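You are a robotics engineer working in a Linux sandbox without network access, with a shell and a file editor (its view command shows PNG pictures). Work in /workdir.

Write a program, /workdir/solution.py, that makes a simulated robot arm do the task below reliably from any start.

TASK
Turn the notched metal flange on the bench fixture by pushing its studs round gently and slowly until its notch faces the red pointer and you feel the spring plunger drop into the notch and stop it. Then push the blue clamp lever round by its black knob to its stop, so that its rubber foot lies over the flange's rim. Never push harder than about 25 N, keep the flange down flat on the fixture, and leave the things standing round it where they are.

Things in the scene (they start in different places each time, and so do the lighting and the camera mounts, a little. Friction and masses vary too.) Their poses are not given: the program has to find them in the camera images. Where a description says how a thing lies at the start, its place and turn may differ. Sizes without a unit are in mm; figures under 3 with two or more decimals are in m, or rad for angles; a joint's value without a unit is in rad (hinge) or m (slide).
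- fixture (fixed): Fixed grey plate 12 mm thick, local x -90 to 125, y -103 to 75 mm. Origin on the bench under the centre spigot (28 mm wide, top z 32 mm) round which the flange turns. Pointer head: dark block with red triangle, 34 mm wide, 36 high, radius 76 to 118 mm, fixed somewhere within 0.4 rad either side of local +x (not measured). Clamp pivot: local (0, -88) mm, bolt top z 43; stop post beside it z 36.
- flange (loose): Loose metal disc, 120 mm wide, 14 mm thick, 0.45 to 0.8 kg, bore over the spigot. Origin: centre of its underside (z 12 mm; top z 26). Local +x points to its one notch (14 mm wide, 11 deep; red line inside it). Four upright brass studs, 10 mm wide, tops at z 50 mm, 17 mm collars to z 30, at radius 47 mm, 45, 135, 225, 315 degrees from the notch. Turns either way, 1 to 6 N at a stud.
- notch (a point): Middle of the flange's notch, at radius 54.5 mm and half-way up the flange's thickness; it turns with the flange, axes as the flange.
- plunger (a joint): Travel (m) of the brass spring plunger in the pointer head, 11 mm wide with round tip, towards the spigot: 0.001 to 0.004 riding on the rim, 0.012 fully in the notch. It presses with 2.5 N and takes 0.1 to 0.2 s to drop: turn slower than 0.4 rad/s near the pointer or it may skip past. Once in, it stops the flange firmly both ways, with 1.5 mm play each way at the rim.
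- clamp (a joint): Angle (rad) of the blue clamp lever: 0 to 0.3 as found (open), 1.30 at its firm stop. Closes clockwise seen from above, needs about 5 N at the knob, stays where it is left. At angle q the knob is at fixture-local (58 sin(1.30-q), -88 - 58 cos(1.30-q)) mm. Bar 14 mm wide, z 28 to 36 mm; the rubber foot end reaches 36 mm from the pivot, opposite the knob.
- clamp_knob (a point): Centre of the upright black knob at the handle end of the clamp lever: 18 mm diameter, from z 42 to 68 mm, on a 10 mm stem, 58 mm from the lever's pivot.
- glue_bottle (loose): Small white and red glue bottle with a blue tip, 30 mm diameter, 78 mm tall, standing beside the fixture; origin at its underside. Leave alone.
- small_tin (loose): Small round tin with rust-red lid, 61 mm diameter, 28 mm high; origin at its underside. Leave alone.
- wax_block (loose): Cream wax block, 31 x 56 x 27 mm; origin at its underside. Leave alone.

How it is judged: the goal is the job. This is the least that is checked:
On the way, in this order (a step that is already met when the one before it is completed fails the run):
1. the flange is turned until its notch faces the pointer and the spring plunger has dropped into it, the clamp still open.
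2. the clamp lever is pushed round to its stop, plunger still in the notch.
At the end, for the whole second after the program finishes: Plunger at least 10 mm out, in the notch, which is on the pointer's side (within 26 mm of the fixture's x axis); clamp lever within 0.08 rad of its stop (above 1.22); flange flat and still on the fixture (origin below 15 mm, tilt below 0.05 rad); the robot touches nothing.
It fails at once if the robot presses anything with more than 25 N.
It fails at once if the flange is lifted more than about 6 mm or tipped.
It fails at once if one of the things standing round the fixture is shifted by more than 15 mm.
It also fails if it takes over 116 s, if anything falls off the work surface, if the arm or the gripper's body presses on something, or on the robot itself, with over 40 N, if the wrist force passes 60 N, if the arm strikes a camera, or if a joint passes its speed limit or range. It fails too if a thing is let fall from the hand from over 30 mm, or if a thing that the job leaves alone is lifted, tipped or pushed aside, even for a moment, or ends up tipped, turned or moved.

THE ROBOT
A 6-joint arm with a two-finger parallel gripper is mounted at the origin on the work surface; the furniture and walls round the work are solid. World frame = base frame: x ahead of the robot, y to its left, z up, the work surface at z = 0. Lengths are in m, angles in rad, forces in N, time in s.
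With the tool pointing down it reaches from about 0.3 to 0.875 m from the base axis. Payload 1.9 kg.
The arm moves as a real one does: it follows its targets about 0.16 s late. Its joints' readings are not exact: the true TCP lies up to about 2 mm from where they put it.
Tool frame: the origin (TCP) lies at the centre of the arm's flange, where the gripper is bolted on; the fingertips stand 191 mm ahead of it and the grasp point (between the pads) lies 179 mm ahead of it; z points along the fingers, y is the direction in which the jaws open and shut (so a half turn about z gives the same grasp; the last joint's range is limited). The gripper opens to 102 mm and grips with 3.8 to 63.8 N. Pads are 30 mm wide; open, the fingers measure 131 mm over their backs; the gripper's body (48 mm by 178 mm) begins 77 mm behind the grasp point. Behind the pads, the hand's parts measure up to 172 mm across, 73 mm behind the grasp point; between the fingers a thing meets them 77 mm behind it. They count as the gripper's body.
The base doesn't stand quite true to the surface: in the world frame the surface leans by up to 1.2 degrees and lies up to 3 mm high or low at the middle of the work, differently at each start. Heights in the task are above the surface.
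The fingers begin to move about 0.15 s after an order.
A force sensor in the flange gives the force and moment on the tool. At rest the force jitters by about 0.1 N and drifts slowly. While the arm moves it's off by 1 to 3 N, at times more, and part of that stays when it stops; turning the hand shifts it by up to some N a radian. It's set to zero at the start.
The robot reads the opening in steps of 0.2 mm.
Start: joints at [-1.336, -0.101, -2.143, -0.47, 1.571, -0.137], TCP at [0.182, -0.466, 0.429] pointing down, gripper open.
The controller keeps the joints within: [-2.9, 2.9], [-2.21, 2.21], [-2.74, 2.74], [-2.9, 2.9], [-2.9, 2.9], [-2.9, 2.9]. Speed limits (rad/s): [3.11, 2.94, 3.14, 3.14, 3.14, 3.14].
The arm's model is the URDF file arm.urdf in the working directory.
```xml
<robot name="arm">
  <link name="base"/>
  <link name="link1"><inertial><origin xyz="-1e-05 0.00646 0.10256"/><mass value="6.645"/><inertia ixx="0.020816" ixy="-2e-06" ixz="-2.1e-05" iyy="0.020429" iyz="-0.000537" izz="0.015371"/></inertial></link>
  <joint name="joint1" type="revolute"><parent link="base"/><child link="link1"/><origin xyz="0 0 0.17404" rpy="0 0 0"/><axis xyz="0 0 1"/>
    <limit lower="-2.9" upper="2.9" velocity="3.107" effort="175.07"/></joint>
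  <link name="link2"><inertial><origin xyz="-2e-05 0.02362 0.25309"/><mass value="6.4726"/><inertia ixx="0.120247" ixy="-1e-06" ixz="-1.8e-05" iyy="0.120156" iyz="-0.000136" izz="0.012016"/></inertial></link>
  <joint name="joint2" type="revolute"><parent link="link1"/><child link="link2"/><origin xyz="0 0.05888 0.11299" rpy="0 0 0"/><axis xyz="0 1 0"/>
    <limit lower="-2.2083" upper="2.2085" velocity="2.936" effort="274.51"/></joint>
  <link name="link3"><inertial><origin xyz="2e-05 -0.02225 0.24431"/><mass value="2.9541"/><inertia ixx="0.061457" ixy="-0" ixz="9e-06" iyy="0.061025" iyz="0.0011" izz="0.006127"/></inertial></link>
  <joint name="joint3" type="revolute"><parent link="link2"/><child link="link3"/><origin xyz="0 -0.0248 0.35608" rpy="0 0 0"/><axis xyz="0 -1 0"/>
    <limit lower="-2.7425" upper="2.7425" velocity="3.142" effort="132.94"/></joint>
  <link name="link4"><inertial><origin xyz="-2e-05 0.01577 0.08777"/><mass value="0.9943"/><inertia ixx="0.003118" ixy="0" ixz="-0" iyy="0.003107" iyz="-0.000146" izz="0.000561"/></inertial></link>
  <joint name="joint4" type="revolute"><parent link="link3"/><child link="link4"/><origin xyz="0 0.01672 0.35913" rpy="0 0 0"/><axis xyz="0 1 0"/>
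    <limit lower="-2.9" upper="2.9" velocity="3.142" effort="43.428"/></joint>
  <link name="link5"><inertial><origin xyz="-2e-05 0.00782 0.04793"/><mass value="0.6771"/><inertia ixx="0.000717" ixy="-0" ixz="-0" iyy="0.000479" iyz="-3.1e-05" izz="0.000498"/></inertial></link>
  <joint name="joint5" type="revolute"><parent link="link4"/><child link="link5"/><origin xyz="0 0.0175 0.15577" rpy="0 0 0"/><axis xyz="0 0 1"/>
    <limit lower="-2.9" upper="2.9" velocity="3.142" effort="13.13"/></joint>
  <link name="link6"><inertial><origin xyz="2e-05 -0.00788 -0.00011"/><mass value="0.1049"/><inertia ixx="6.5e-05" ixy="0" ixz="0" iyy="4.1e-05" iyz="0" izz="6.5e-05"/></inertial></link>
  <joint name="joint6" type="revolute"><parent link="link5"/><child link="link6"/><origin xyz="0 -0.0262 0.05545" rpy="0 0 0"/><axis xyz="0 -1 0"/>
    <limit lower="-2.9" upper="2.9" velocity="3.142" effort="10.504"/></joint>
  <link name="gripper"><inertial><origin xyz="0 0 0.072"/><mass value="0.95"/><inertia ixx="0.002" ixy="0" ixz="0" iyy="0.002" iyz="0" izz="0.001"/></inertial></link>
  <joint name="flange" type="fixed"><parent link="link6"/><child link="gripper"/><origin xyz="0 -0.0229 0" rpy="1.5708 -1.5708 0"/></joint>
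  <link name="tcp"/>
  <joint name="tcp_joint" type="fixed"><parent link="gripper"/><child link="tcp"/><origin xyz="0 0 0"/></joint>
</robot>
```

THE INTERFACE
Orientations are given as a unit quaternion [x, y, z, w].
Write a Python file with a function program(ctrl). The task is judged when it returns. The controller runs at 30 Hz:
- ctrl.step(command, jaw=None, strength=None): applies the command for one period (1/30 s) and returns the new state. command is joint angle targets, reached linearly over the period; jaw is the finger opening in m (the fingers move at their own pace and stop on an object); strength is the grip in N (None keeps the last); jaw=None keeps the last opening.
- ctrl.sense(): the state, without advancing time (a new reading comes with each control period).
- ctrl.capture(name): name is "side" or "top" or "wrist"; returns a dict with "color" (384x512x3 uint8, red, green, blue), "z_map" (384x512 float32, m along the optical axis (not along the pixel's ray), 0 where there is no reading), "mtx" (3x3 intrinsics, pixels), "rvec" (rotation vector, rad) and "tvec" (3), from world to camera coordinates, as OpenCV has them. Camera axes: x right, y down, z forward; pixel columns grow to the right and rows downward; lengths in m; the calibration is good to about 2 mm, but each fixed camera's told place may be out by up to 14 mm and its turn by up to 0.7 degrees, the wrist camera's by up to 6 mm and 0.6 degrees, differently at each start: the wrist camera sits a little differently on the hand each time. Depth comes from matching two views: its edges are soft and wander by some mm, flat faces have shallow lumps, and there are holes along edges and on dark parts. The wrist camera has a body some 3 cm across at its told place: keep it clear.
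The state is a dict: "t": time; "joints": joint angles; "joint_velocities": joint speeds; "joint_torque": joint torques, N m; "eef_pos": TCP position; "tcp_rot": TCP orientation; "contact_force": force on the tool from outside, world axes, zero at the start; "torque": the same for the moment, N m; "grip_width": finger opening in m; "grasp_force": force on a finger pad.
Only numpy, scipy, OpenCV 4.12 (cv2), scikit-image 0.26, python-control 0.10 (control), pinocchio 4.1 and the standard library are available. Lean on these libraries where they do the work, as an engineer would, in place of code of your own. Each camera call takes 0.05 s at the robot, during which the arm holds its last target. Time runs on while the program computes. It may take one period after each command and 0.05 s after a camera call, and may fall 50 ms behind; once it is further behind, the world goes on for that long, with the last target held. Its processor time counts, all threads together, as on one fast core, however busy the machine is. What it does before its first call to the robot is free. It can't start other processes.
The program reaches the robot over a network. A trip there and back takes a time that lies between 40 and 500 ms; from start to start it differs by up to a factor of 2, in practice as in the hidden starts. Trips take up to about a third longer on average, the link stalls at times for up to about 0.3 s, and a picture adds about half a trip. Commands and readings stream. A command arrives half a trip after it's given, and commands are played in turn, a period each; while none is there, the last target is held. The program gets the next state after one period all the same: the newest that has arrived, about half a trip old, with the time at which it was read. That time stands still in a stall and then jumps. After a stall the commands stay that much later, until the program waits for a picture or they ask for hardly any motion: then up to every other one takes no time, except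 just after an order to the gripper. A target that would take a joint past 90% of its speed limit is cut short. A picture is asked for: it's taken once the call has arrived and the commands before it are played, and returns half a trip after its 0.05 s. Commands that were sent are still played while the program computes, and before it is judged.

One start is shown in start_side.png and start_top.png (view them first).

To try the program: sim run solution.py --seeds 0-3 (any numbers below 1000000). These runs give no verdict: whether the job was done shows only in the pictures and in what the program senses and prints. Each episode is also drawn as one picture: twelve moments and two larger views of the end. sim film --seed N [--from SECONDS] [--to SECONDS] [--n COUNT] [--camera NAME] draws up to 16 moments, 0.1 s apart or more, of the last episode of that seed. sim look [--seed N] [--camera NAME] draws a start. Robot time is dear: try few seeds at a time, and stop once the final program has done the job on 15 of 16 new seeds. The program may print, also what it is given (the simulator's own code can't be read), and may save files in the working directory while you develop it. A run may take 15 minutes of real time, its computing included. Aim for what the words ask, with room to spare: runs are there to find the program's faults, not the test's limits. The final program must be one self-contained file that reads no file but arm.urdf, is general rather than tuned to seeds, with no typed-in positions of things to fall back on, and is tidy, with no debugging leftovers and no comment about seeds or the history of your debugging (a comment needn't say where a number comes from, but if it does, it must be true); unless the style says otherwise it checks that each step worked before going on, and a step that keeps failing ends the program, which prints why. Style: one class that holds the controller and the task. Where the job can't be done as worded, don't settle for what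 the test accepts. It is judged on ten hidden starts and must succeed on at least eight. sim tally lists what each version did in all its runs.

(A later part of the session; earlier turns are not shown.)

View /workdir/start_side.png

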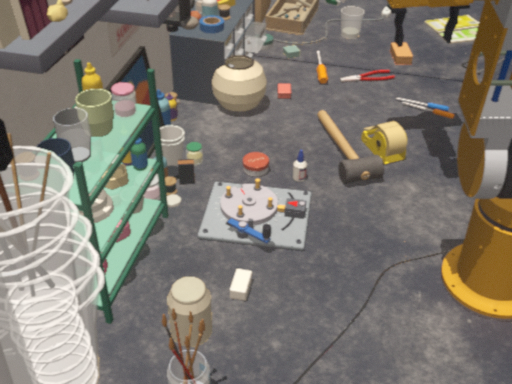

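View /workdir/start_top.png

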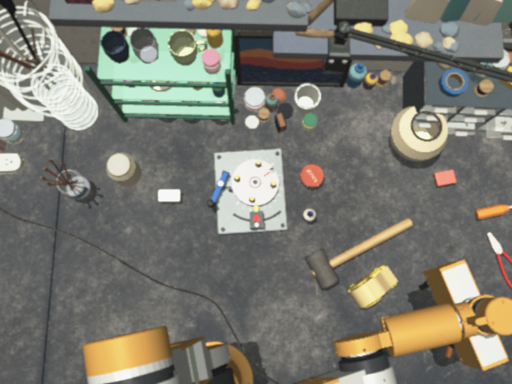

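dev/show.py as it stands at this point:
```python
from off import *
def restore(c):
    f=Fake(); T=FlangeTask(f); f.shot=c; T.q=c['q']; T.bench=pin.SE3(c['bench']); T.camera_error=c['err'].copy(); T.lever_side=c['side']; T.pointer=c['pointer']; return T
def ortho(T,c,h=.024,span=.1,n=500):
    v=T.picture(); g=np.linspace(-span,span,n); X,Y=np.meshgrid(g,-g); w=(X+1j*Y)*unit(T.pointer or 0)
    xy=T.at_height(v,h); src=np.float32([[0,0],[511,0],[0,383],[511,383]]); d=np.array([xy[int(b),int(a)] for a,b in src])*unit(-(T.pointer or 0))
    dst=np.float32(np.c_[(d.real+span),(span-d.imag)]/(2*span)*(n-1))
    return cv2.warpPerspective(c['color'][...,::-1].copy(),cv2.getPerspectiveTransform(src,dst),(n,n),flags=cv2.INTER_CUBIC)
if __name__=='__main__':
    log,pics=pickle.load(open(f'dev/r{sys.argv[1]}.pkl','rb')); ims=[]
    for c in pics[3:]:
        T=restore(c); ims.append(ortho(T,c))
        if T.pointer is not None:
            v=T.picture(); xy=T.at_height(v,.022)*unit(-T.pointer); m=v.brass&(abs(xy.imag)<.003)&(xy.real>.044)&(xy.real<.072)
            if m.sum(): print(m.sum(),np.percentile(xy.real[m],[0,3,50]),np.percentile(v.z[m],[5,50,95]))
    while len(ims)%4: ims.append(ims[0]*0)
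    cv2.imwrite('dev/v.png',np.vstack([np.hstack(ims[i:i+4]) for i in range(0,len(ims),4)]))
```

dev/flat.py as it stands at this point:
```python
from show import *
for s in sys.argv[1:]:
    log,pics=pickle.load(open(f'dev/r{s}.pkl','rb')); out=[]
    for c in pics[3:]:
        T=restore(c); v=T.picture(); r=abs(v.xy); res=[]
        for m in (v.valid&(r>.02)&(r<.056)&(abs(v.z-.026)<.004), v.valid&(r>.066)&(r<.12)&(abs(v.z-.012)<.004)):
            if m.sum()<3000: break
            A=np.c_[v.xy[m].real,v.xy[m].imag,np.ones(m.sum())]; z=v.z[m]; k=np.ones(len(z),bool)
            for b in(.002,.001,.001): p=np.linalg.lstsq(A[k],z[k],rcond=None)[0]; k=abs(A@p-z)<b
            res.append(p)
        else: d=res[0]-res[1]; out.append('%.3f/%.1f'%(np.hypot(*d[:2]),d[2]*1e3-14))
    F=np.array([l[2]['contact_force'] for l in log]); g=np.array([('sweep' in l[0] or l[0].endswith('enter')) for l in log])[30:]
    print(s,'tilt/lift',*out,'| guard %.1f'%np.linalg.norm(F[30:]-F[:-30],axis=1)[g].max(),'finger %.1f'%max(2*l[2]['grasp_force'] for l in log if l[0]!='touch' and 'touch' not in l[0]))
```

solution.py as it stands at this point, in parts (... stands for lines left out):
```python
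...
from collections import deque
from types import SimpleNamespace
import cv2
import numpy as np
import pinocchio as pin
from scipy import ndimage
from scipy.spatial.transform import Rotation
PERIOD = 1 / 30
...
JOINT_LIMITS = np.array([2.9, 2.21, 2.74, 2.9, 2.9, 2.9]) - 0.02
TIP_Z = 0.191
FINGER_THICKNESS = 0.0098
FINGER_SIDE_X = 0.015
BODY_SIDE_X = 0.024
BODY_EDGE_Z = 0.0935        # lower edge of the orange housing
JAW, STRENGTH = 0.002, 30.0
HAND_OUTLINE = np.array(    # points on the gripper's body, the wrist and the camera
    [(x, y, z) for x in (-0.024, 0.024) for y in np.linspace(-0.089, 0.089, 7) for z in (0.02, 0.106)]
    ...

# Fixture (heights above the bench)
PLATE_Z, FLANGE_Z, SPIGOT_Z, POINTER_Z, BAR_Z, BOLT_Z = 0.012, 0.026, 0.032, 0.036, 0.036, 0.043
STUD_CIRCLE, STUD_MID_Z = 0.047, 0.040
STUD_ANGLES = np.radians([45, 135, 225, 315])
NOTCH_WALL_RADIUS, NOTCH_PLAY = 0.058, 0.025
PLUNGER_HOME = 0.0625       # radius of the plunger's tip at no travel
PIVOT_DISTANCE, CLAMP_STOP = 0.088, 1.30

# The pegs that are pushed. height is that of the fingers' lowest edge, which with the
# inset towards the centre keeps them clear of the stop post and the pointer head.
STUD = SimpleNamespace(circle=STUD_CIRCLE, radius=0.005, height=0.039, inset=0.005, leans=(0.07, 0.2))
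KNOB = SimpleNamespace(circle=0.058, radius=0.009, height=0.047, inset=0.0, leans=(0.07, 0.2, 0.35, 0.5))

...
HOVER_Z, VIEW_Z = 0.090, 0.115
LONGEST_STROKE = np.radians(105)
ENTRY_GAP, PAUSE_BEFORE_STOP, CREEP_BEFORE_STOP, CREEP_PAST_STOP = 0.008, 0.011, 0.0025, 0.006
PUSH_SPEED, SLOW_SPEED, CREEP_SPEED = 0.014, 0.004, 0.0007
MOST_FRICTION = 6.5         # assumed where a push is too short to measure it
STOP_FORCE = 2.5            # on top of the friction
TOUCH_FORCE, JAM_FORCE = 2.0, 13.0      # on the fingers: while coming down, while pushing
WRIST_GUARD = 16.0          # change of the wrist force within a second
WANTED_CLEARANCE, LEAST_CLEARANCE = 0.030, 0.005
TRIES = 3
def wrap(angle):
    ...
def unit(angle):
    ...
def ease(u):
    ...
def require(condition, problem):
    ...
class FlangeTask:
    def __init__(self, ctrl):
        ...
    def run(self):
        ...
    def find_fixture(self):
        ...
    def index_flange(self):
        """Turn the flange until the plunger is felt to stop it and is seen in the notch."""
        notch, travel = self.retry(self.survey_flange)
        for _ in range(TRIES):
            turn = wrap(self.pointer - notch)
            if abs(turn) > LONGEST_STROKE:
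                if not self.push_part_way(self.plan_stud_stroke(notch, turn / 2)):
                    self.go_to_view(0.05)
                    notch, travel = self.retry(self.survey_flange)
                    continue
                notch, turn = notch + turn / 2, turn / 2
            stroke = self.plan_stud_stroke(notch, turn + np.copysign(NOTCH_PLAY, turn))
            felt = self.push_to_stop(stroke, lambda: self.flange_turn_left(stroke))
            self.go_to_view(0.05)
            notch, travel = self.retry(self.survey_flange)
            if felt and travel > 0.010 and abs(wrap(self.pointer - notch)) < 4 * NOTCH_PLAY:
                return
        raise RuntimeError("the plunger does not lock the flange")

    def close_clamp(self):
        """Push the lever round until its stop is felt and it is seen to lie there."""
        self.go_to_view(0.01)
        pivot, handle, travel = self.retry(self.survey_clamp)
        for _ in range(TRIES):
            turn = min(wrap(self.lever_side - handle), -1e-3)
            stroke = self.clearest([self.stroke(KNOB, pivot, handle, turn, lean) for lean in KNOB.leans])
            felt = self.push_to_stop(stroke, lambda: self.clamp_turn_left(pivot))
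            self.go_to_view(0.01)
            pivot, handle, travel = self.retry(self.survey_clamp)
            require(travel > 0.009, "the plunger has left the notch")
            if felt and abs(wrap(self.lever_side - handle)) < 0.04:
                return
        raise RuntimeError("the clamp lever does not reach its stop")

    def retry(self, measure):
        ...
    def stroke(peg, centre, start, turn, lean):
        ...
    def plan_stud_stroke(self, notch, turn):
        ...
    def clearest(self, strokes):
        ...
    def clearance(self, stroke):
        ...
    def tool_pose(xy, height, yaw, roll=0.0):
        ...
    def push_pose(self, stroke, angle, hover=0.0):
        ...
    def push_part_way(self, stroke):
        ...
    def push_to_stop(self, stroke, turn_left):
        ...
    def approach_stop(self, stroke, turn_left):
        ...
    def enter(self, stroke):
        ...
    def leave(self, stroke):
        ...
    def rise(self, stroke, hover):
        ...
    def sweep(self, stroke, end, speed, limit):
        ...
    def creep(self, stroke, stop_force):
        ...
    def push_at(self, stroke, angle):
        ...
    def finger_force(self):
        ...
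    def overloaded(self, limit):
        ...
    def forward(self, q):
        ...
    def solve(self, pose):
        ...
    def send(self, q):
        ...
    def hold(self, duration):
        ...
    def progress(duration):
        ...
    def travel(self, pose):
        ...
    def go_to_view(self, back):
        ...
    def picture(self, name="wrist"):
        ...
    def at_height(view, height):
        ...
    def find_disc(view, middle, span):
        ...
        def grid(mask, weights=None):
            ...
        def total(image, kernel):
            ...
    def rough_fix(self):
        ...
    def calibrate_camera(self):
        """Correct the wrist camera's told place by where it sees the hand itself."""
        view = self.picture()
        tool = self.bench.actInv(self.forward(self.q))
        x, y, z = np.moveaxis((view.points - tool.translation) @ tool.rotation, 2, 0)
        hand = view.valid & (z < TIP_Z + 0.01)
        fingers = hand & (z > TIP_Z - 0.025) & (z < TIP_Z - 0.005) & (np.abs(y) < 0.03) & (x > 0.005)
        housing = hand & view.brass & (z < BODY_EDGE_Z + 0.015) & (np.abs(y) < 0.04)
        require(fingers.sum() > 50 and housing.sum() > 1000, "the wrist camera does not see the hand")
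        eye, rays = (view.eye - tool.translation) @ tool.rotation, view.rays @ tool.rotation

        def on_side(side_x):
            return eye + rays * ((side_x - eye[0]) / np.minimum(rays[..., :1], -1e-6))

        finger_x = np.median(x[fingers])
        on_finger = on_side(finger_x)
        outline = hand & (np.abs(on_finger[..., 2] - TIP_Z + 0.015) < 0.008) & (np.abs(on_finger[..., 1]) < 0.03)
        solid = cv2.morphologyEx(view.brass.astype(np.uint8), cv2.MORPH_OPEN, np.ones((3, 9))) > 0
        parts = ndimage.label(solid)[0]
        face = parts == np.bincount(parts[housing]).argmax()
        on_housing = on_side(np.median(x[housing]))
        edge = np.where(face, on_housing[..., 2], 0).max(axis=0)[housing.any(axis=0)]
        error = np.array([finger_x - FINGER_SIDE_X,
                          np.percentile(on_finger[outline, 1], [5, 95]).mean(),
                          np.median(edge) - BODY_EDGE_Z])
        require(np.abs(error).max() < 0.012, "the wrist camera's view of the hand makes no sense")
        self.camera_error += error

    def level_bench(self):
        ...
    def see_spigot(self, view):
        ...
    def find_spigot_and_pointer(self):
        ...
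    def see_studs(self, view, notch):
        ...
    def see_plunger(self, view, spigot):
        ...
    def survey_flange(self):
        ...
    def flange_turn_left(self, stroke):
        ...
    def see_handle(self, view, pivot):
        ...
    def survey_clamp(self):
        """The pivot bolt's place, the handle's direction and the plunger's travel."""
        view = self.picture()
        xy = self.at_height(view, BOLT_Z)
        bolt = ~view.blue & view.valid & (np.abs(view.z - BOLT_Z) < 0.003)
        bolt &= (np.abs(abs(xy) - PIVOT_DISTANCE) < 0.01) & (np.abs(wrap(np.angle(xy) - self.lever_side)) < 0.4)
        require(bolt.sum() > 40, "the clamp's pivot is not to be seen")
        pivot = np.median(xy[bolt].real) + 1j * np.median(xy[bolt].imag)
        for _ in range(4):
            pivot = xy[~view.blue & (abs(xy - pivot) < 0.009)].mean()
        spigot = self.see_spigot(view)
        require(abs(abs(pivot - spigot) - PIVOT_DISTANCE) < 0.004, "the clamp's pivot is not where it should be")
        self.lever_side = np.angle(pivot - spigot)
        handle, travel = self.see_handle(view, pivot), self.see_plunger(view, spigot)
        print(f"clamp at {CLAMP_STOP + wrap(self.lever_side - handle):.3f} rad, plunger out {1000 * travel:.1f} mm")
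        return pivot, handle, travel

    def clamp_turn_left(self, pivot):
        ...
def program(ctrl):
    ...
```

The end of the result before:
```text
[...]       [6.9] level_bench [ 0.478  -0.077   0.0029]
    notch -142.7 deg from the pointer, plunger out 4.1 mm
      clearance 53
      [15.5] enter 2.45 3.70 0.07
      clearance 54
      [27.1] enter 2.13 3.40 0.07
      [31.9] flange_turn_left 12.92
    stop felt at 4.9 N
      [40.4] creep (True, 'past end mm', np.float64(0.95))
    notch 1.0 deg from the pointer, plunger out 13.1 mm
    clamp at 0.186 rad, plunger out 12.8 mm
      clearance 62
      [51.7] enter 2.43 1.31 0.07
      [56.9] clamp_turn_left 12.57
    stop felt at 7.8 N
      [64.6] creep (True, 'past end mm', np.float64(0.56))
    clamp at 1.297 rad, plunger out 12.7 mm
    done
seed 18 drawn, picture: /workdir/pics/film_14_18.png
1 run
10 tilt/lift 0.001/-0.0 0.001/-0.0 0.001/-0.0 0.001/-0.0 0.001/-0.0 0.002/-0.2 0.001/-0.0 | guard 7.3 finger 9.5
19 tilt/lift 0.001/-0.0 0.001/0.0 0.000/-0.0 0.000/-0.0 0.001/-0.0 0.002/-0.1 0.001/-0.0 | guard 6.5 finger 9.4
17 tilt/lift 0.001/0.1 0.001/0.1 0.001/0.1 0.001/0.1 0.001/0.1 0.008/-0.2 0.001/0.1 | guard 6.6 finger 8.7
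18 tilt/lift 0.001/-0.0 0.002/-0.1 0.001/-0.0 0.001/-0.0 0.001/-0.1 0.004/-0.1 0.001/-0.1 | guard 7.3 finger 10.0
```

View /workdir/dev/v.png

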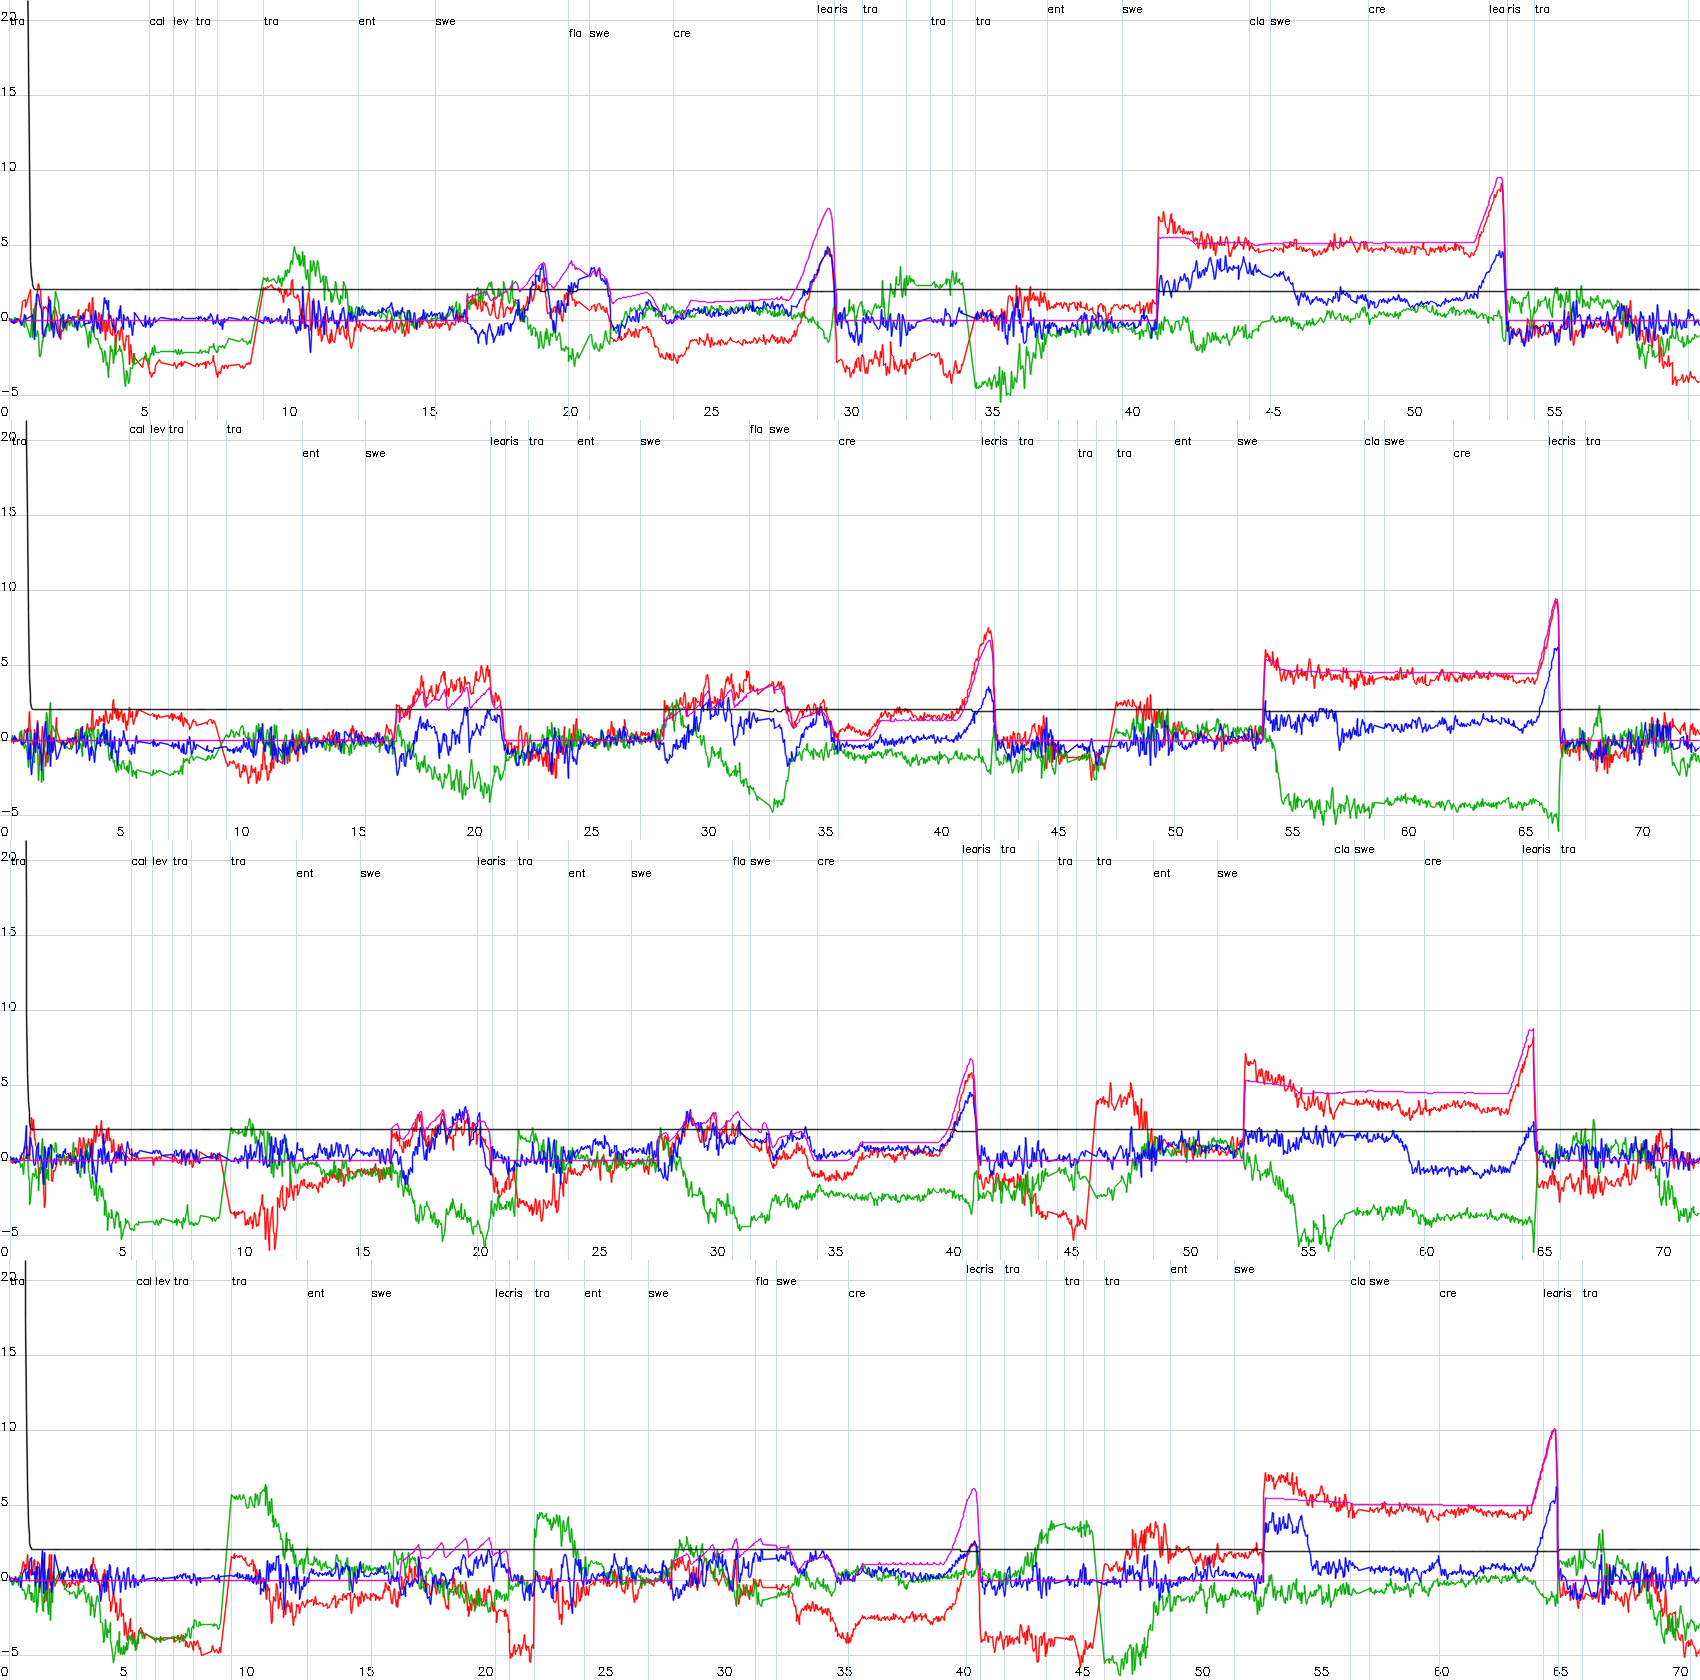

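```bash
cd /workdir; python - <<'E'
s=open('solution.py').read()
s=s.replace("travel > 0.010 and","travel > PLUNGER_SEATED and").replace("travel > 0.009,","travel > PLUNGER_SEATED,")
s=s.replace("PIVOT_DISTANCE, CLAMP_STOP =","PLUNGER_SEATED = 0.0105     # least travel that counts as in the notch\nPIVOT_DISTANCE, CLAMP_STOP =")
open('solution.py','w').write(s)
E
cd dev; python - <<'E'
from show import *
import solution,sys as S
def req(c,p):
    L=S._getframe(1).f_locals
    if 'misfit' in L:
        m=L['misfit'].copy(); i,j=L['i'],L['j']; b=m[i,j]; m[max(0,i-15):i+15,max(0,j-15):j+15]=np.inf; print(' disc %.1f/%.1f blue %.0f'%(1e3*b**.5,1e3*m.min()**.5,L['blue_area'][i,j]*1e6),end='')
    elif 'lever' in p: print(' bar',L['bar'].size,end='')
    elif 'red line' in p: print(' line',L['line'].size,end='')
    elif 'pointer' in p: print(' tri',L['triangle'].sum(),end='')
    elif 'pivot is not to' in p: print(' bolt',L['bolt'].sum(),end='')
    elif 'should be' in p: print(' d %.1f'%(1e3*abs(L['pivot']-L['spigot'])),end='')
    elif 'see the hand' in p: print(' hand',L['fingers'].sum(),L['housing'].sum(),end='')
    assert c,p
solution.require=req; solution.print=lambda *a:None
for s in (21,12,20,10,19,17,18):
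    log,pics=pickle.load(open(f'dev/r{s}.pkl','rb')); print(s,end='')
    restore(pics[0]).rough_fix(); restore(pics[1]).calibrate_camera(); restore(pics[2]).level_bench(); restore(pics[3]).find_spigot_and_pointer(); restore(pics[4]).survey_flange(); restore(pics[-3]).survey_clamp(); restore(pics[-1]).survey_clamp(); print()
E
cat ../solution.py; awk 'length>120' ../solution.py
```

```text
21 disc 3.6/6.1 blue 1098 bar 149 hand 538 22611 disc 3.7/9.1 blue 1323 tri 350 line 86 bolt 349 d 87.4 bar 1291 bolt 345 d 87.5 bar 1304
12 disc 3.8/6.3 blue 1215 bar 169 hand 483 21271 disc 3.9/9.0 blue 1134 tri 340 line 89 bolt 349 d 87.1 bar 1320 bolt 339 d 87.5 bar 1342
20 disc 3.7/6.9 blue 1053 bar 152 hand 543 20630 disc 3.6/9.3 blue 495 tri 347 line 107 bolt 330 d 87.0 bar 1286 bolt 346 d 87.1 bar 1312
10 disc 3.6/6.0 blue 1035 bar 146 hand 584 19355 disc 3.9/9.0 blue 1305 tri 355 line 105 bolt 317 d 86.6 bar 1233 bolt 323 d 86.8 bar 1255
19 disc 4.1/6.4 blue 927 bar 125 hand 606 19044 disc 4.4/8.0 blue 1701 tri 382 line 97 bolt 333 d 87.5 bar 1258 bolt 339 d 87.2 bar 1292
17 disc 4.1/7.0 blue 855 bar 117 hand 495 22985 disc 3.9/7.3 blue 1170 tri 409 line 116 bolt 350 d 87.6 bar 1305 bolt 355 d 87.6 bar 1329
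18 disc 4.6/6.3 blue 1026 bar 151 hand 500 14391 disc 3.9/8.6 blue 1359 tri 402 line 111 bolt 350 d 87.0 bar 1295 bolt 341 d 86.9 bar 1332
"""Index the notched flange against its spring plunger, then close the clamp lever.

The top camera finds the fixture roughly and maps the furniture round it; the wrist
camera measures it. Studs and knob are pushed along their circles with the back of a
finger: quickly to just short of the stop, then at a creep until the stop is felt.

Units are m, rad, N and s. Points in the bench plane are complex numbers x + iy, in a
bench frame whose origin lies under the spigot.
"""
from collections import deque
from types import SimpleNamespace

import cv2
import numpy as np
import pinocchio as pin
from scipy import ndimage
from scipy.spatial.transform import Rotation

PERIOD = 1 / 30

# Arm and hand (lengths in the tool frame)
JOINT_LIMITS = np.array([2.9, 2.21, 2.74, 2.9, 2.9, 2.9]) - 0.02
TIP_Z = 0.191
FINGER_THICKNESS = 0.0098
FINGER_SIDE_X = 0.015
BODY_SIDE_X = 0.024
BODY_EDGE_Z = 0.0935        # lower edge of the orange housing
JAW, STRENGTH = 0.002, 30.0
HAND_OUTLINE = np.array(    # points on the gripper's body, the wrist and the camera
    [(x, y, z) for x in (-0.024, 0.024) for y in np.linspace(-0.089, 0.089, 7) for z in (0.02, 0.106)]
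    + [(-0.045, 0, 0)] + [(x, y, 0.04) for x in (0.065, 0.105) for y in (-0.03, 0.02)])

# Fixture (heights above the bench)
PLATE_Z, FLANGE_Z, SPIGOT_Z, POINTER_Z, BAR_Z, BOLT_Z = 0.012, 0.026, 0.032, 0.036, 0.036, 0.043
STUD_CIRCLE, STUD_MID_Z = 0.047, 0.040
STUD_ANGLES = np.radians([45, 135, 225, 315])
NOTCH_WALL_RADIUS, NOTCH_PLAY = 0.058, 0.025
PLUNGER_HOME = 0.0625       # radius of the plunger's tip at no travel
PLUNGER_SEATED = 0.0105     # least travel that counts as in the notch
PIVOT_DISTANCE, CLAMP_STOP = 0.088, 1.30

# The pegs that are pushed. height is that of the fingers' lowest edge, which with the
# inset towards the centre keeps them clear of the stop post and the pointer head.
STUD = SimpleNamespace(circle=STUD_CIRCLE, radius=0.005, height=0.039, inset=0.005, leans=(0.07, 0.2))
KNOB = SimpleNamespace(circle=0.058, radius=0.009, height=0.047, inset=0.0, leans=(0.07, 0.2, 0.35, 0.5))

# Pushing (distances and speeds along the peg's circle)
HOVER_Z, VIEW_Z = 0.090, 0.115
LONGEST_STROKE = np.radians(105)
ENTRY_GAP, PAUSE_BEFORE_STOP, CREEP_BEFORE_STOP, CREEP_PAST_STOP = 0.008, 0.011, 0.0025, 0.006
PUSH_SPEED, SLOW_SPEED, CREEP_SPEED = 0.014, 0.004, 0.0007
MOST_FRICTION = 6.5         # assumed where a push is too short to measure it
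STOP_FORCE = 2.5            # on top of the friction
TOUCH_FORCE, JAM_FORCE = 2.0, 13.0      # on the fingers: while coming down, while pushing
WRIST_GUARD = 16.0          # change of the wrist force within a second
WANTED_CLEARANCE, LEAST_CLEARANCE = 0.030, 0.005
TRIES = 3


def wrap(angle):
    return (angle + np.pi) % (2 * np.pi) - np.pi


def unit(angle):
    return np.exp(1j * angle)


def ease(u):
    """Minimum-jerk progress; its peak rate is 1.875."""
    return u ** 3 * (10 - 15 * u + 6 * u * u)


def require(condition, problem):
    if not condition:
        raise RuntimeError(problem)


class FlangeTask:
    def __init__(self, ctrl):
        self.model = pin.buildModelFromUrdf("arm.urdf")
        self.data = self.model.createData()
        self.tcp = self.model.getFrameId("tcp")
        self.ctrl = ctrl
        self.state = ctrl.sense()
        self.q = np.array(self.state["joints"])
        self.wrist_forces = deque(maxlen=round(1 / PERIOD))
        self.bench = pin.SE3.Identity()
        self.camera_error = np.zeros(3)     # of the wrist camera's told place, tool frame
        self.obstacles = None
        self.lever_side = None              # direction from the spigot to the clamp pivot
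        self.pointer = None                 # direction from the spigot to the pointer

    # ---------------------------------------------------------------- the job

    def run(self):
        self.find_fixture()
        self.index_flange()
        self.close_clamp()

    def find_fixture(self):
        """Set the bench frame, the directions of lever and pointer, and the obstacle map."""
        top, centre, level = self.retry(self.rough_fix)
        self.bench.translation = np.array([centre.real, centre.imag, 0.0])
        offset, height = top.xy - centre, top.z - level
        tall = top.valid & (abs(offset) < 0.3) & (height > 0.06) & (height < 0.38)
        self.obstacles = np.unique(np.round(
            np.c_[offset[tall].real, offset[tall].imag, height[tall]] / 0.005), axis=0) * 0.005

        self.go_to_view(0.05)
        self.retry(self.calibrate_camera)
        self.retry(self.level_bench)
        self.go_to_view(0.05)
        self.retry(self.find_spigot_and_pointer)

    def index_flange(self):
        """Turn the flange until the plunger is felt to stop it and is seen in the notch."""
        notch, travel = self.retry(self.survey_flange)
        for _ in range(TRIES):
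            turn = wrap(self.pointer - notch)
            if abs(turn) > LONGEST_STROKE:
                if not self.push_part_way(self.plan_stud_stroke(notch, turn / 2)):
                    self.go_to_view(0.05)
                    notch, travel = self.retry(self.survey_flange)
                    continue
                notch, turn = notch + turn / 2, turn / 2
            stroke = self.plan_stud_stroke(notch, turn + np.copysign(NOTCH_PLAY, turn))
            felt = self.push_to_stop(stroke, lambda: self.flange_turn_left(stroke))
            self.go_to_view(0.05)
            notch, travel = self.retry(self.survey_flange)
            if felt and travel > PLUNGER_SEATED and abs(wrap(self.pointer - notch)) < 4 * NOTCH_PLAY:
                return
        raise RuntimeError("the plunger does not lock the flange")

    def close_clamp(self):
        """Push the lever round until its stop is felt and it is seen to lie there."""
        self.go_to_view(0.01)
        pivot, handle, travel = self.retry(self.survey_clamp)
        for _ in range(TRIES):
            turn = min(wrap(self.lever_side - handle), -1e-3)
            stroke = self.clearest([self.stroke(KNOB, pivot, handle, turn, lean) for lean in KNOB.leans])
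            felt = self.push_to_stop(stroke, lambda: self.clamp_turn_left(pivot))
            self.go_to_view(0.01)
            pivot, handle, travel = self.retry(self.survey_clamp)
            require(travel > PLUNGER_SEATED, "the plunger has left the notch")
            if felt and abs(wrap(self.lever_side - handle)) < 0.04:
                return
        raise RuntimeError("the clamp lever does not reach its stop")

    def retry(self, measure):
        """Repeat a measurement that fails, with a new picture each time."""
        for _ in range(TRIES - 1):
            try:
                return measure()
            except RuntimeError as problem:
                print(f"looking again: {problem}")
        return measure()

    # ---------------------------------------------------------------- planning

    @staticmethod
    def stroke(peg, centre, start, turn, lean):
        """A push on a peg that circles round centre. angle follows the commanded position."""
        per_metre = np.sign(turn) / peg.circle
        return SimpleNamespace(peg=peg, centre=centre, start=start, end=start + turn, lean=lean,
                               sense=np.sign(turn), per_metre=per_metre, angle=start - ENTRY_GAP * per_metre)

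    def plan_stud_stroke(self, notch, turn):
        """Prefer the most upright hand, and the stud that travels nearest to the robot."""
        to_robot = np.arctan2(*-self.bench.translation[1::-1])
        starts = sorted(notch + STUD_ANGLES, key=lambda a: abs(wrap(a + turn / 2 - to_robot)))
        return self.clearest([self.stroke(STUD, 0, start, turn, lean)
                              for lean in STUD.leans for start in starts[:2]])

    def clearest(self, strokes):
        """The first stroke with ample room, or else the one with the most."""
        room = [min(self.clearance(stroke), WANTED_CLEARANCE) for stroke in strokes]
        require(max(room) > LEAST_CLEARANCE, "no room or reach for the hand to push")
        return strokes[int(np.argmax(room))]

    def clearance(self, stroke):
        """Least distance from the hand to the obstacles, each taken as solid down to the bench."""
        least = np.inf
        for angle in np.linspace(stroke.angle, stroke.end + CREEP_PAST_STOP * stroke.per_metre, 7):
            pose = self.push_pose(stroke, angle)
            try:
                self.solve(pose)
            except RuntimeError:
                return -np.inf
            gap = (HAND_OUTLINE @ pose.rotation.T + pose.translation)[:, None] - self.obstacles
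            gap[..., 2] = np.maximum(gap[..., 2], 0)
            least = np.linalg.norm(gap, axis=2).min(initial=least)
        return least

    @staticmethod
    def tool_pose(xy, height, yaw, roll=0.0):
        """TCP pose in the bench frame for fingertips at xy and height, tool x towards yaw."""
        rotation = Rotation.from_euler("ZX", [yaw, np.pi + roll]).as_matrix()
        return pin.SE3(rotation, np.array([xy.real, xy.imag, height]) - TIP_Z * rotation[:, 2])

    def push_pose(self, stroke, angle, hover=0.0):
        """Fingertip leading against a peg at angle, camera towards the centre; hover runs 0 to 1."""
        peg, half = stroke.peg, FINGER_THICKNESS + JAW / 2
        behind = peg.radius + half * np.cos(stroke.lean)
        xy = stroke.centre + (peg.circle - peg.inset - 1j * stroke.sense * behind) * unit(angle)
        height = peg.height + hover * (HOVER_Z - peg.height) + half * np.sin(stroke.lean)
        return self.tool_pose(xy, height, angle + np.pi, -stroke.sense * stroke.lean)

    # ---------------------------------------------------------------- pushing

    def push_part_way(self, stroke):
        """Push the peg through the stroke and withdraw. Returns whether nothing was in the way."""
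        if not self.enter(stroke):
            return False
        free = self.sweep(stroke, stroke.end, PUSH_SPEED, JAM_FORCE) is not None
        self.leave(stroke)
        return free

    def push_to_stop(self, stroke, turn_left):
        """Push the peg up to its stop and withdraw. Returns whether the stop was felt."""
        if not self.enter(stroke):
            return False
        friction = self.approach_stop(stroke, turn_left)
        felt = friction is not None and self.creep(stroke, friction + STOP_FORCE)
        self.leave(stroke)
        return felt

    def approach_stop(self, stroke, turn_left):
        """Bring the peg just short of its stop. Returns the friction, or None after a jam.

        A picture taken on the way, with the finger on the peg, says how far the stop still is."""
        friction = MOST_FRICTION
        pause = stroke.end - PAUSE_BEFORE_STOP * stroke.per_metre
        if (pause - stroke.start) / stroke.per_metre > 0.01:
            forces = self.sweep(stroke, pause, PUSH_SPEED, JAM_FORCE)
            if forces is None:
                return None
            friction = np.percentile(forces[-45:], 75)
            stroke.end = pause + self.retry(turn_left)
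        near = stroke.end - CREEP_BEFORE_STOP * stroke.per_metre
        return None if self.sweep(stroke, near, SLOW_SPEED, friction + 2 * STOP_FORCE) is None else friction

    def enter(self, stroke):
        """Lower the fingers behind the peg. On a touch, go back up and return False."""
        self.travel(self.push_pose(stroke, stroke.angle, 1.0))
        self.hold(0.3)
        for hover in np.r_[1 - self.progress(2.0), np.zeros(12)]:
            self.send(self.solve(self.push_pose(stroke, stroke.angle, hover)))
            if self.overloaded(TOUCH_FORCE):
                self.rise(stroke, hover)
                return False
        return True

    def leave(self, stroke):
        start = stroke.angle
        for u in self.progress(0.6):
            self.push_at(stroke, start - 0.005 * u * stroke.per_metre)
        self.rise(stroke, 0.0)

    def rise(self, stroke, hover):
        for u in self.progress(1.0):
            self.send(self.solve(self.push_pose(stroke, stroke.angle, hover + (1 - hover) * u)))

    def sweep(self, stroke, end, speed, limit):
        """Move along the circle, with soft ends. Returns the finger forces, or None on overload."""
        steps = max(1, round(abs((end - stroke.angle) / stroke.per_metre) / speed / PERIOD))
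        rate = np.convolve(np.ones(steps), np.hanning(14))
        forces = []
        for angle in stroke.angle + (end - stroke.angle) * np.cumsum(rate) / rate.sum():
            self.push_at(stroke, angle)
            forces.append(self.finger_force())
            if self.overloaded(limit):
                return None
        return forces

    def creep(self, stroke, stop_force):
        """Advance until the force shows the stop, pausing whenever the readings do."""
        rest, read_at = self.state["contact_force"], None
        while (stroke.angle - stroke.end) / stroke.per_metre < CREEP_PAST_STOP:
            fresh, read_at = self.state["t"] != read_at, self.state["t"]
            self.push_at(stroke, stroke.angle + fresh * CREEP_SPEED * PERIOD * stroke.per_metre)
            wrist = np.linalg.norm(self.state["contact_force"] - rest)
            if max(self.finger_force(), wrist - STOP_FORCE) > stop_force:
                print(f"stop felt at {self.finger_force():.1f} N")
                return True
        print("no stop felt")
        return False

    def push_at(self, stroke, angle):
        stroke.angle = angle
        self.send(self.solve(self.push_pose(stroke, angle)))

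    def finger_force(self):
        """Load on the pushing finger: the gripper reports the mean of its two fingers."""
        return 2 * self.state["grasp_force"]

    def overloaded(self, limit):
        wrist = np.linalg.norm(self.wrist_forces[-1] - self.wrist_forces[0])
        over = self.finger_force() > limit or wrist > WRIST_GUARD
        if over:
            print(f"unexpected contact: {self.finger_force():.1f} N on the fingers, {wrist:.1f} N at the wrist")
        return over

    # ---------------------------------------------------------------- the arm

    def forward(self, q):
        pin.framesForwardKinematics(self.model, self.data, q)
        return self.data.oMf[self.tcp].copy()

    def solve(self, pose):
        """Joint angles for a TCP pose in the bench frame, by Newton's method."""
        goal = self.bench * pose
        q = self.q.copy()
        q[0] = np.arctan2(goal.translation[1], goal.translation[0])
        q[5] = wrap(q[0] - np.arctan2(goal.rotation[1, 0], goal.rotation[0, 0]))
        for _ in range(50):
            error = pin.log6(self.forward(q).actInv(goal)).vector
            if np.abs(error).max() < 1e-7:
                require(np.all(np.abs(q) < JOINT_LIMITS), "a pose lies beyond the joint limits")
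                return q
            step = np.linalg.solve(pin.computeFrameJacobian(self.model, self.data, q, self.tcp), error)
            q += step / max(1.0, np.abs(step).max() / 0.3)
        raise RuntimeError("a pose lies out of reach")

    def send(self, q):
        self.q = q
        self.state = self.ctrl.step(q, jaw=JAW, strength=STRENGTH)
        self.wrist_forces.append(np.array(self.state["contact_force"]))

    def hold(self, duration):
        for _ in range(round(duration / PERIOD)):
            self.send(self.q)

    @staticmethod
    def progress(duration):
        return ease(np.linspace(0, 1, round(duration / PERIOD) + 1)[1:])

    def travel(self, pose):
        """Free move, straight in joint space."""
        start, goal = self.q, self.solve(pose)
        turns = np.abs(goal - start)
        for u in self.progress(max(0.8, 2.2 * turns[:4].max(), 1.2 * turns.max())):
            self.send(start + (goal - start) * u)

    def go_to_view(self, back):
        """Look down, the camera on the lever's side and the hand drawn towards the pointer.

        A large turn of the hand is made only there, where the camera has room to swing."""
        xy = (-back + 0.045j) * unit(self.lever_side)
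        axis = self.forward(self.q).rotation[:, 0]
        yaw = np.arctan2(axis[1], axis[0])
        if abs(wrap(self.lever_side - yaw)) > 2.0:
            self.travel(self.tool_pose(xy, VIEW_Z, yaw))
        self.travel(self.tool_pose(xy, VIEW_Z, self.lever_side))

    # ---------------------------------------------------------------- vision

    def picture(self, name="wrist"):
        """A picture with its colour masks, rays and depth points in the bench frame."""
        if name == "wrist":
            self.hold(0.4)
        shot = self.ctrl.capture(name)
        rotation = Rotation.from_rotvec(np.ravel(shot["rvec"])).as_matrix()
        camera = pin.SE3(rotation, np.ravel(shot["tvec"]).astype(float)).inverse()
        if name == "wrist":
            camera.translation = camera.translation - self.forward(self.q).rotation @ self.camera_error
        camera = self.bench.actInv(camera)
        row, column = np.indices(shot["z_map"].shape)
        rays = np.dstack([column, row, np.ones_like(row)]) @ (camera.rotation @ np.linalg.inv(shot["mtx"])).T
        eye = camera.translation.copy()
        points = eye + rays * shot["z_map"][..., None]
        hue, saturation, value = cv2.split(cv2.cvtColor(shot["color"], cv2.COLOR_RGB2HSV))
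        vivid = (saturation > 80) & (value > 50)
        return SimpleNamespace(
            eye=eye, rays=rays, points=points, valid=shot["z_map"] > 0,
            xy=points[..., 0] + 1j * points[..., 1], z=points[..., 2],
            red=vivid & ((hue < 8) | (hue > 170)), brass=vivid & (hue >= 8) & (hue < 36),
            blue=vivid & (hue > 95) & (hue < 125))

    @staticmethod
    def at_height(view, height):
        """Where each pixel's ray meets a level plane."""
        reach = (height - view.eye[2]) / view.rays[..., 2]
        return view.eye[0] + 1j * view.eye[1] + (view.rays[..., 0] + 1j * view.rays[..., 1]) * reach

    @staticmethod
    def find_disc(view, middle, span):
        """Match the flange-on-plate profile to the height map, near the blue lever.

        Returns the disc's centre and the level of the bench under it."""
        cell = 0.003
        bins = np.arange(-span, span, cell)
        low = view.valid & (view.z < 0.1)

        def grid(mask, weights=None):
            xy = view.xy[mask] - middle
            return np.histogram2d(xy.real, xy.imag, [bins, bins], weights=weights)[0]

        def total(image, kernel):
            return cv2.filter2D(image, -1, kernel.astype(float), borderType=cv2.BORDER_CONSTANT)

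        count = cv2.blur(grid(low), (3, 3))
        seen = (count > 0.2).astype(float)
        height = seen * cv2.blur(grid(low, view.z[low]), (3, 3)) / np.maximum(count, 0.2)
        radius = np.hypot(*np.mgrid[-45:46, -45:46]) * cell
        profile = FLANGE_Z * (radius < 0.058) + PLATE_Z * ((radius > 0.062) & (radius < 0.075))
        support = profile > 0
        cells = total(seen, support) + 1e-6
        level = (total(height, support) - total(seen, profile)) / cells
        misfit = (total(height ** 2, support) - 2 * total(height, profile)
                  + total(seen, profile ** 2)) / cells - level ** 2
        blue_area = total((grid(low & view.blue) > 0) * cell ** 2, (radius > 0.07) & (radius < 0.135))
        misfit[(cells < 0.7 * support.sum()) | (np.abs(level) > 0.035) | (blue_area < 2e-4)] = np.inf
        i, j = np.unravel_index(np.argmin(misfit), misfit.shape)
        require(misfit[i, j] < 0.0055 ** 2, "the flange is not to be seen")
        return middle + complex(bins[i] + cell / 2, bins[j] + cell / 2), level[i, j]

    def rough_fix(self):
        top = self.picture("top")
        centre, level = self.find_disc(top, 0.45, 0.45)
        bar = self.at_height(top, level + BAR_Z) - centre
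        bar = bar[top.blue & (abs(bar) > 0.065) & (abs(bar) < 0.135) & (top.z < level + 0.05)]
        require(bar.size > 20, "the blue lever is not to be seen")
        self.lever_side = np.angle(np.median(bar.real) + 1j * np.median(bar.imag))
        return top, centre, level

    def calibrate_camera(self):
        """Correct the wrist camera's told place by where it sees the hand itself."""
        view = self.picture()
        tool = self.bench.actInv(self.forward(self.q))
        x, y, z = np.moveaxis((view.points - tool.translation) @ tool.rotation, 2, 0)
        hand = view.valid & (z < TIP_Z + 0.01)
        fingers = hand & (z > TIP_Z - 0.025) & (z < TIP_Z - 0.005) & (np.abs(y) < 0.03) & (x > 0.005)
        housing = hand & view.brass & (z < BODY_EDGE_Z + 0.015) & (np.abs(y) < 0.04)
        require(fingers.sum() > 50 and housing.sum() > 1000, "the wrist camera does not see the hand")
        eye, rays = (view.eye - tool.translation) @ tool.rotation, view.rays @ tool.rotation

        def on_side(side_x):
            return eye + rays * ((side_x - eye[0]) / np.minimum(rays[..., :1], -1e-6))

        finger_x = np.median(x[fingers])
        on_finger = on_side(finger_x)
        outline = hand & (np.abs(on_finger[..., 2] - TIP_Z + 0.015) < 0.008) & (np.abs(on_finger[..., 1]) < 0.03)
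        solid = cv2.morphologyEx(view.brass.astype(np.uint8), cv2.MORPH_OPEN, np.ones((3, 9))) > 0
        parts = ndimage.label(solid)[0]
        face = parts == np.bincount(parts[housing]).argmax()
        on_housing = on_side(np.median(x[housing]))
        edge = np.where(face, on_housing[..., 2], 0).max(axis=0)[housing.any(axis=0)]
        error = np.array([finger_x - FINGER_SIDE_X,
                          np.percentile(on_finger[outline, 1], [5, 95]).mean(),
                          np.median(edge) - BODY_EDGE_Z])
        require(np.abs(error).max() < 0.012, "the wrist camera's view of the hand makes no sense")
        self.camera_error += error

    def level_bench(self):
        """Put the bench frame under the flange, parallel to its top, the plate and the bench."""
        view = self.picture()
        centre, level = self.find_disc(view, 0, 0.2)
        near = view.valid & (abs(view.xy - centre) < 0.2)
        xy, z = view.xy[near][::5] - centre, view.z[near][::5]
        terms = np.c_[xy.real, xy.imag, np.ones(len(z))]
        plane, faces = np.array([0, 0, level]), np.array([0, PLATE_Z, FLANGE_Z])
        for reach, band in ((0.055, 0.004), (0.055, 0.002), (0.11, 0.002), (0.2, 0.002)):
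            above = z - terms @ plane
            face = faces[np.abs(above[:, None] - faces).argmin(axis=1)]
            flat = (abs(xy) < reach) & (np.abs(above - face) < band)
            plane = np.linalg.lstsq(terms[flat], (z - face)[flat], rcond=None)[0]
        require(np.hypot(*plane[:2]) < 0.05 and abs(plane[2]) < 0.015, "the fixture's plane makes no sense")
        self.bench = self.bench * pin.SE3(Rotation.from_rotvec([plane[1], -plane[0], 0]).as_matrix(),
                                          np.array([centre.real, centre.imag, plane[2]]))

    def see_spigot(self, view):
        xy, centre = self.at_height(view, SPIGOT_Z), 0
        for reach in (0.024, 0.018):
            top = view.valid & (abs(xy - centre) < reach) & (np.abs(view.z - SPIGOT_Z) < 0.0025)
            require(top.sum() > 300, "the spigot is not to be seen")
            centre = xy[ndimage.binary_fill_holes(top)].mean()
        return centre

    def find_spigot_and_pointer(self):
        """Centre the bench frame on the spigot and take the red triangle's direction from it."""
        view = self.picture()
        spigot = self.see_spigot(view)
        xy = self.at_height(view, POINTER_Z) - spigot
        head = (abs(xy) > 0.076) & (abs(xy) < 0.118) & (np.abs(np.angle(xy / 1j / unit(self.lever_side))) < 0.9)
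        triangle = ndimage.binary_fill_holes(head & view.red & (np.abs(view.z - POINTER_Z) < 0.005))
        require(triangle.sum() > 60, "the red pointer is not to be seen")
        self.pointer = np.angle(xy[triangle].mean())
        self.bench = self.bench * pin.SE3(np.eye(3), np.array([spigot.real, spigot.imag, 0]))

    def see_studs(self, view, notch):
        """Fit the studs, given the notch's rough direction. Returns the flange's centre and angle."""
        xy = self.at_height(view, STUD_MID_Z)
        height = cv2.dilate(np.where(view.valid, view.z, 0).astype(np.float32), np.ones((3, 3)))
        mask = view.brass & (np.abs(abs(xy) - STUD_CIRCLE) < 0.016) & (height > FLANGE_Z + 0.002)
        labels, count = ndimage.label(ndimage.binary_opening(mask, np.ones((3, 3))))
        blobs = [xy[labels == i] for i in range(1, count + 1)]
        studs = np.array([b.mean() for b in blobs if b.size > 50 and abs(abs(b.mean()) - STUD_CIRCLE) < 0.006])
        while len(studs) >= 3:
            quadrants = ((np.angle(studs) - notch) // (np.pi / 2)).astype(int) % 4
            pattern = STUD_CIRCLE * unit(STUD_ANGLES[quadrants])
            angle = np.angle(np.vdot(pattern - pattern.mean(), studs - studs.mean()))
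            centres = studs - pattern * unit(angle)
            miss = abs(centres - centres.mean())
            if miss.max() < (0.001 if len(studs) > 3 else 0.002):
                return centres.mean(), angle
            studs = np.delete(studs, miss.argmax())
        raise RuntimeError("the flange's studs are not to be seen")

    def see_plunger(self, view, spigot):
        """The plunger's travel, from how near its brass tip is to the spigot."""
        xy = (self.at_height(view, FLANGE_Z - 0.005) - spigot) * unit(-self.pointer)
        lane = (np.abs(xy.imag) < 0.003) & (xy.real > 0.044) & (xy.real < 0.072)
        plunger = lane & view.brass & (view.z < FLANGE_Z + 0.002)
        return PLUNGER_HOME - np.percentile(xy.real[plunger], 2) if plunger.sum() > 20 else 0.0

    def survey_flange(self):
        """The notch's direction, from the red line and the studs, and the plunger's travel."""
        view = self.picture()
        xy = self.at_height(view, FLANGE_Z)
        line = xy[view.red & (abs(xy) > 0.02) & (abs(xy) < 0.05)]
        require(line.size > 15, "the flange's red line is not to be seen")
        notch = self.see_studs(view, np.angle(line.mean()))[1]
        face = view.z[view.valid & (abs(xy) > 0.022) & (abs(xy) < 0.033) & (view.z < STUD_MID_Z)]
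        require(face.size > 500 and np.percentile(face, 75) < FLANGE_Z + 0.003, "the flange does not lie flat")
        travel = self.see_plunger(view, self.see_spigot(view))
        print(f"notch {np.degrees(wrap(notch - self.pointer)):.1f} deg from the pointer, "
              f"plunger out {1000 * travel:.1f} mm")
        return notch, travel

    def flange_turn_left(self, stroke):
        """Turn until the notch's wall meets the plunger, allowing for the play in the bore."""
        centre, angle = self.see_studs(self.picture(), self.pointer + stroke.angle - stroke.end)
        notch = np.angle(centre + NOTCH_WALL_RADIUS * unit(angle))
        return wrap(self.pointer - notch) + stroke.sense * NOTCH_PLAY

    def see_handle(self, view, pivot):
        """Direction of the lever's handle: the long axis of the blue bar."""
        xy = self.at_height(view, BAR_Z) - pivot
        bar = xy[view.blue & (abs(xy) > 0.015) & (abs(xy) < 0.042)]
        require(bar.size > 150, "the blue lever is not to be seen")
        axis = np.angle(np.mean((bar - bar.mean()) ** 2)) / 2
        half_open = self.lever_side + CLAMP_STOP / 2
        return half_open + wrap(2 * (axis - half_open)) / 2

    def survey_clamp(self):
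        """The pivot bolt's place, the handle's direction and the plunger's travel."""
        view = self.picture()
        xy = self.at_height(view, BOLT_Z)
        bolt = ~view.blue & view.valid & (np.abs(view.z - BOLT_Z) < 0.003)
        bolt &= (np.abs(abs(xy) - PIVOT_DISTANCE) < 0.01) & (np.abs(wrap(np.angle(xy) - self.lever_side)) < 0.4)
        require(bolt.sum() > 40, "the clamp's pivot is not to be seen")
        pivot = np.median(xy[bolt].real) + 1j * np.median(xy[bolt].imag)
        for _ in range(4):
            pivot = xy[~view.blue & (abs(xy - pivot) < 0.009)].mean()
        spigot = self.see_spigot(view)
        require(abs(abs(pivot - spigot) - PIVOT_DISTANCE) < 0.004, "the clamp's pivot is not where it should be")
        self.lever_side = np.angle(pivot - spigot)
        handle, travel = self.see_handle(view, pivot), self.see_plunger(view, spigot)
        print(f"clamp at {CLAMP_STOP + wrap(self.lever_side - handle):.3f} rad, plunger out {1000 * travel:.1f} mm")
        return pivot, handle, travel

    def clamp_turn_left(self, pivot):
        return wrap(self.lever_side - self.see_handle(self.picture(), pivot))


def program(ctrl):
    try:
        FlangeTask(ctrl).run()
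        print("done: flange indexed and clamp closed")
    except RuntimeError as problem:
        print(f"gave up: {problem}")
```

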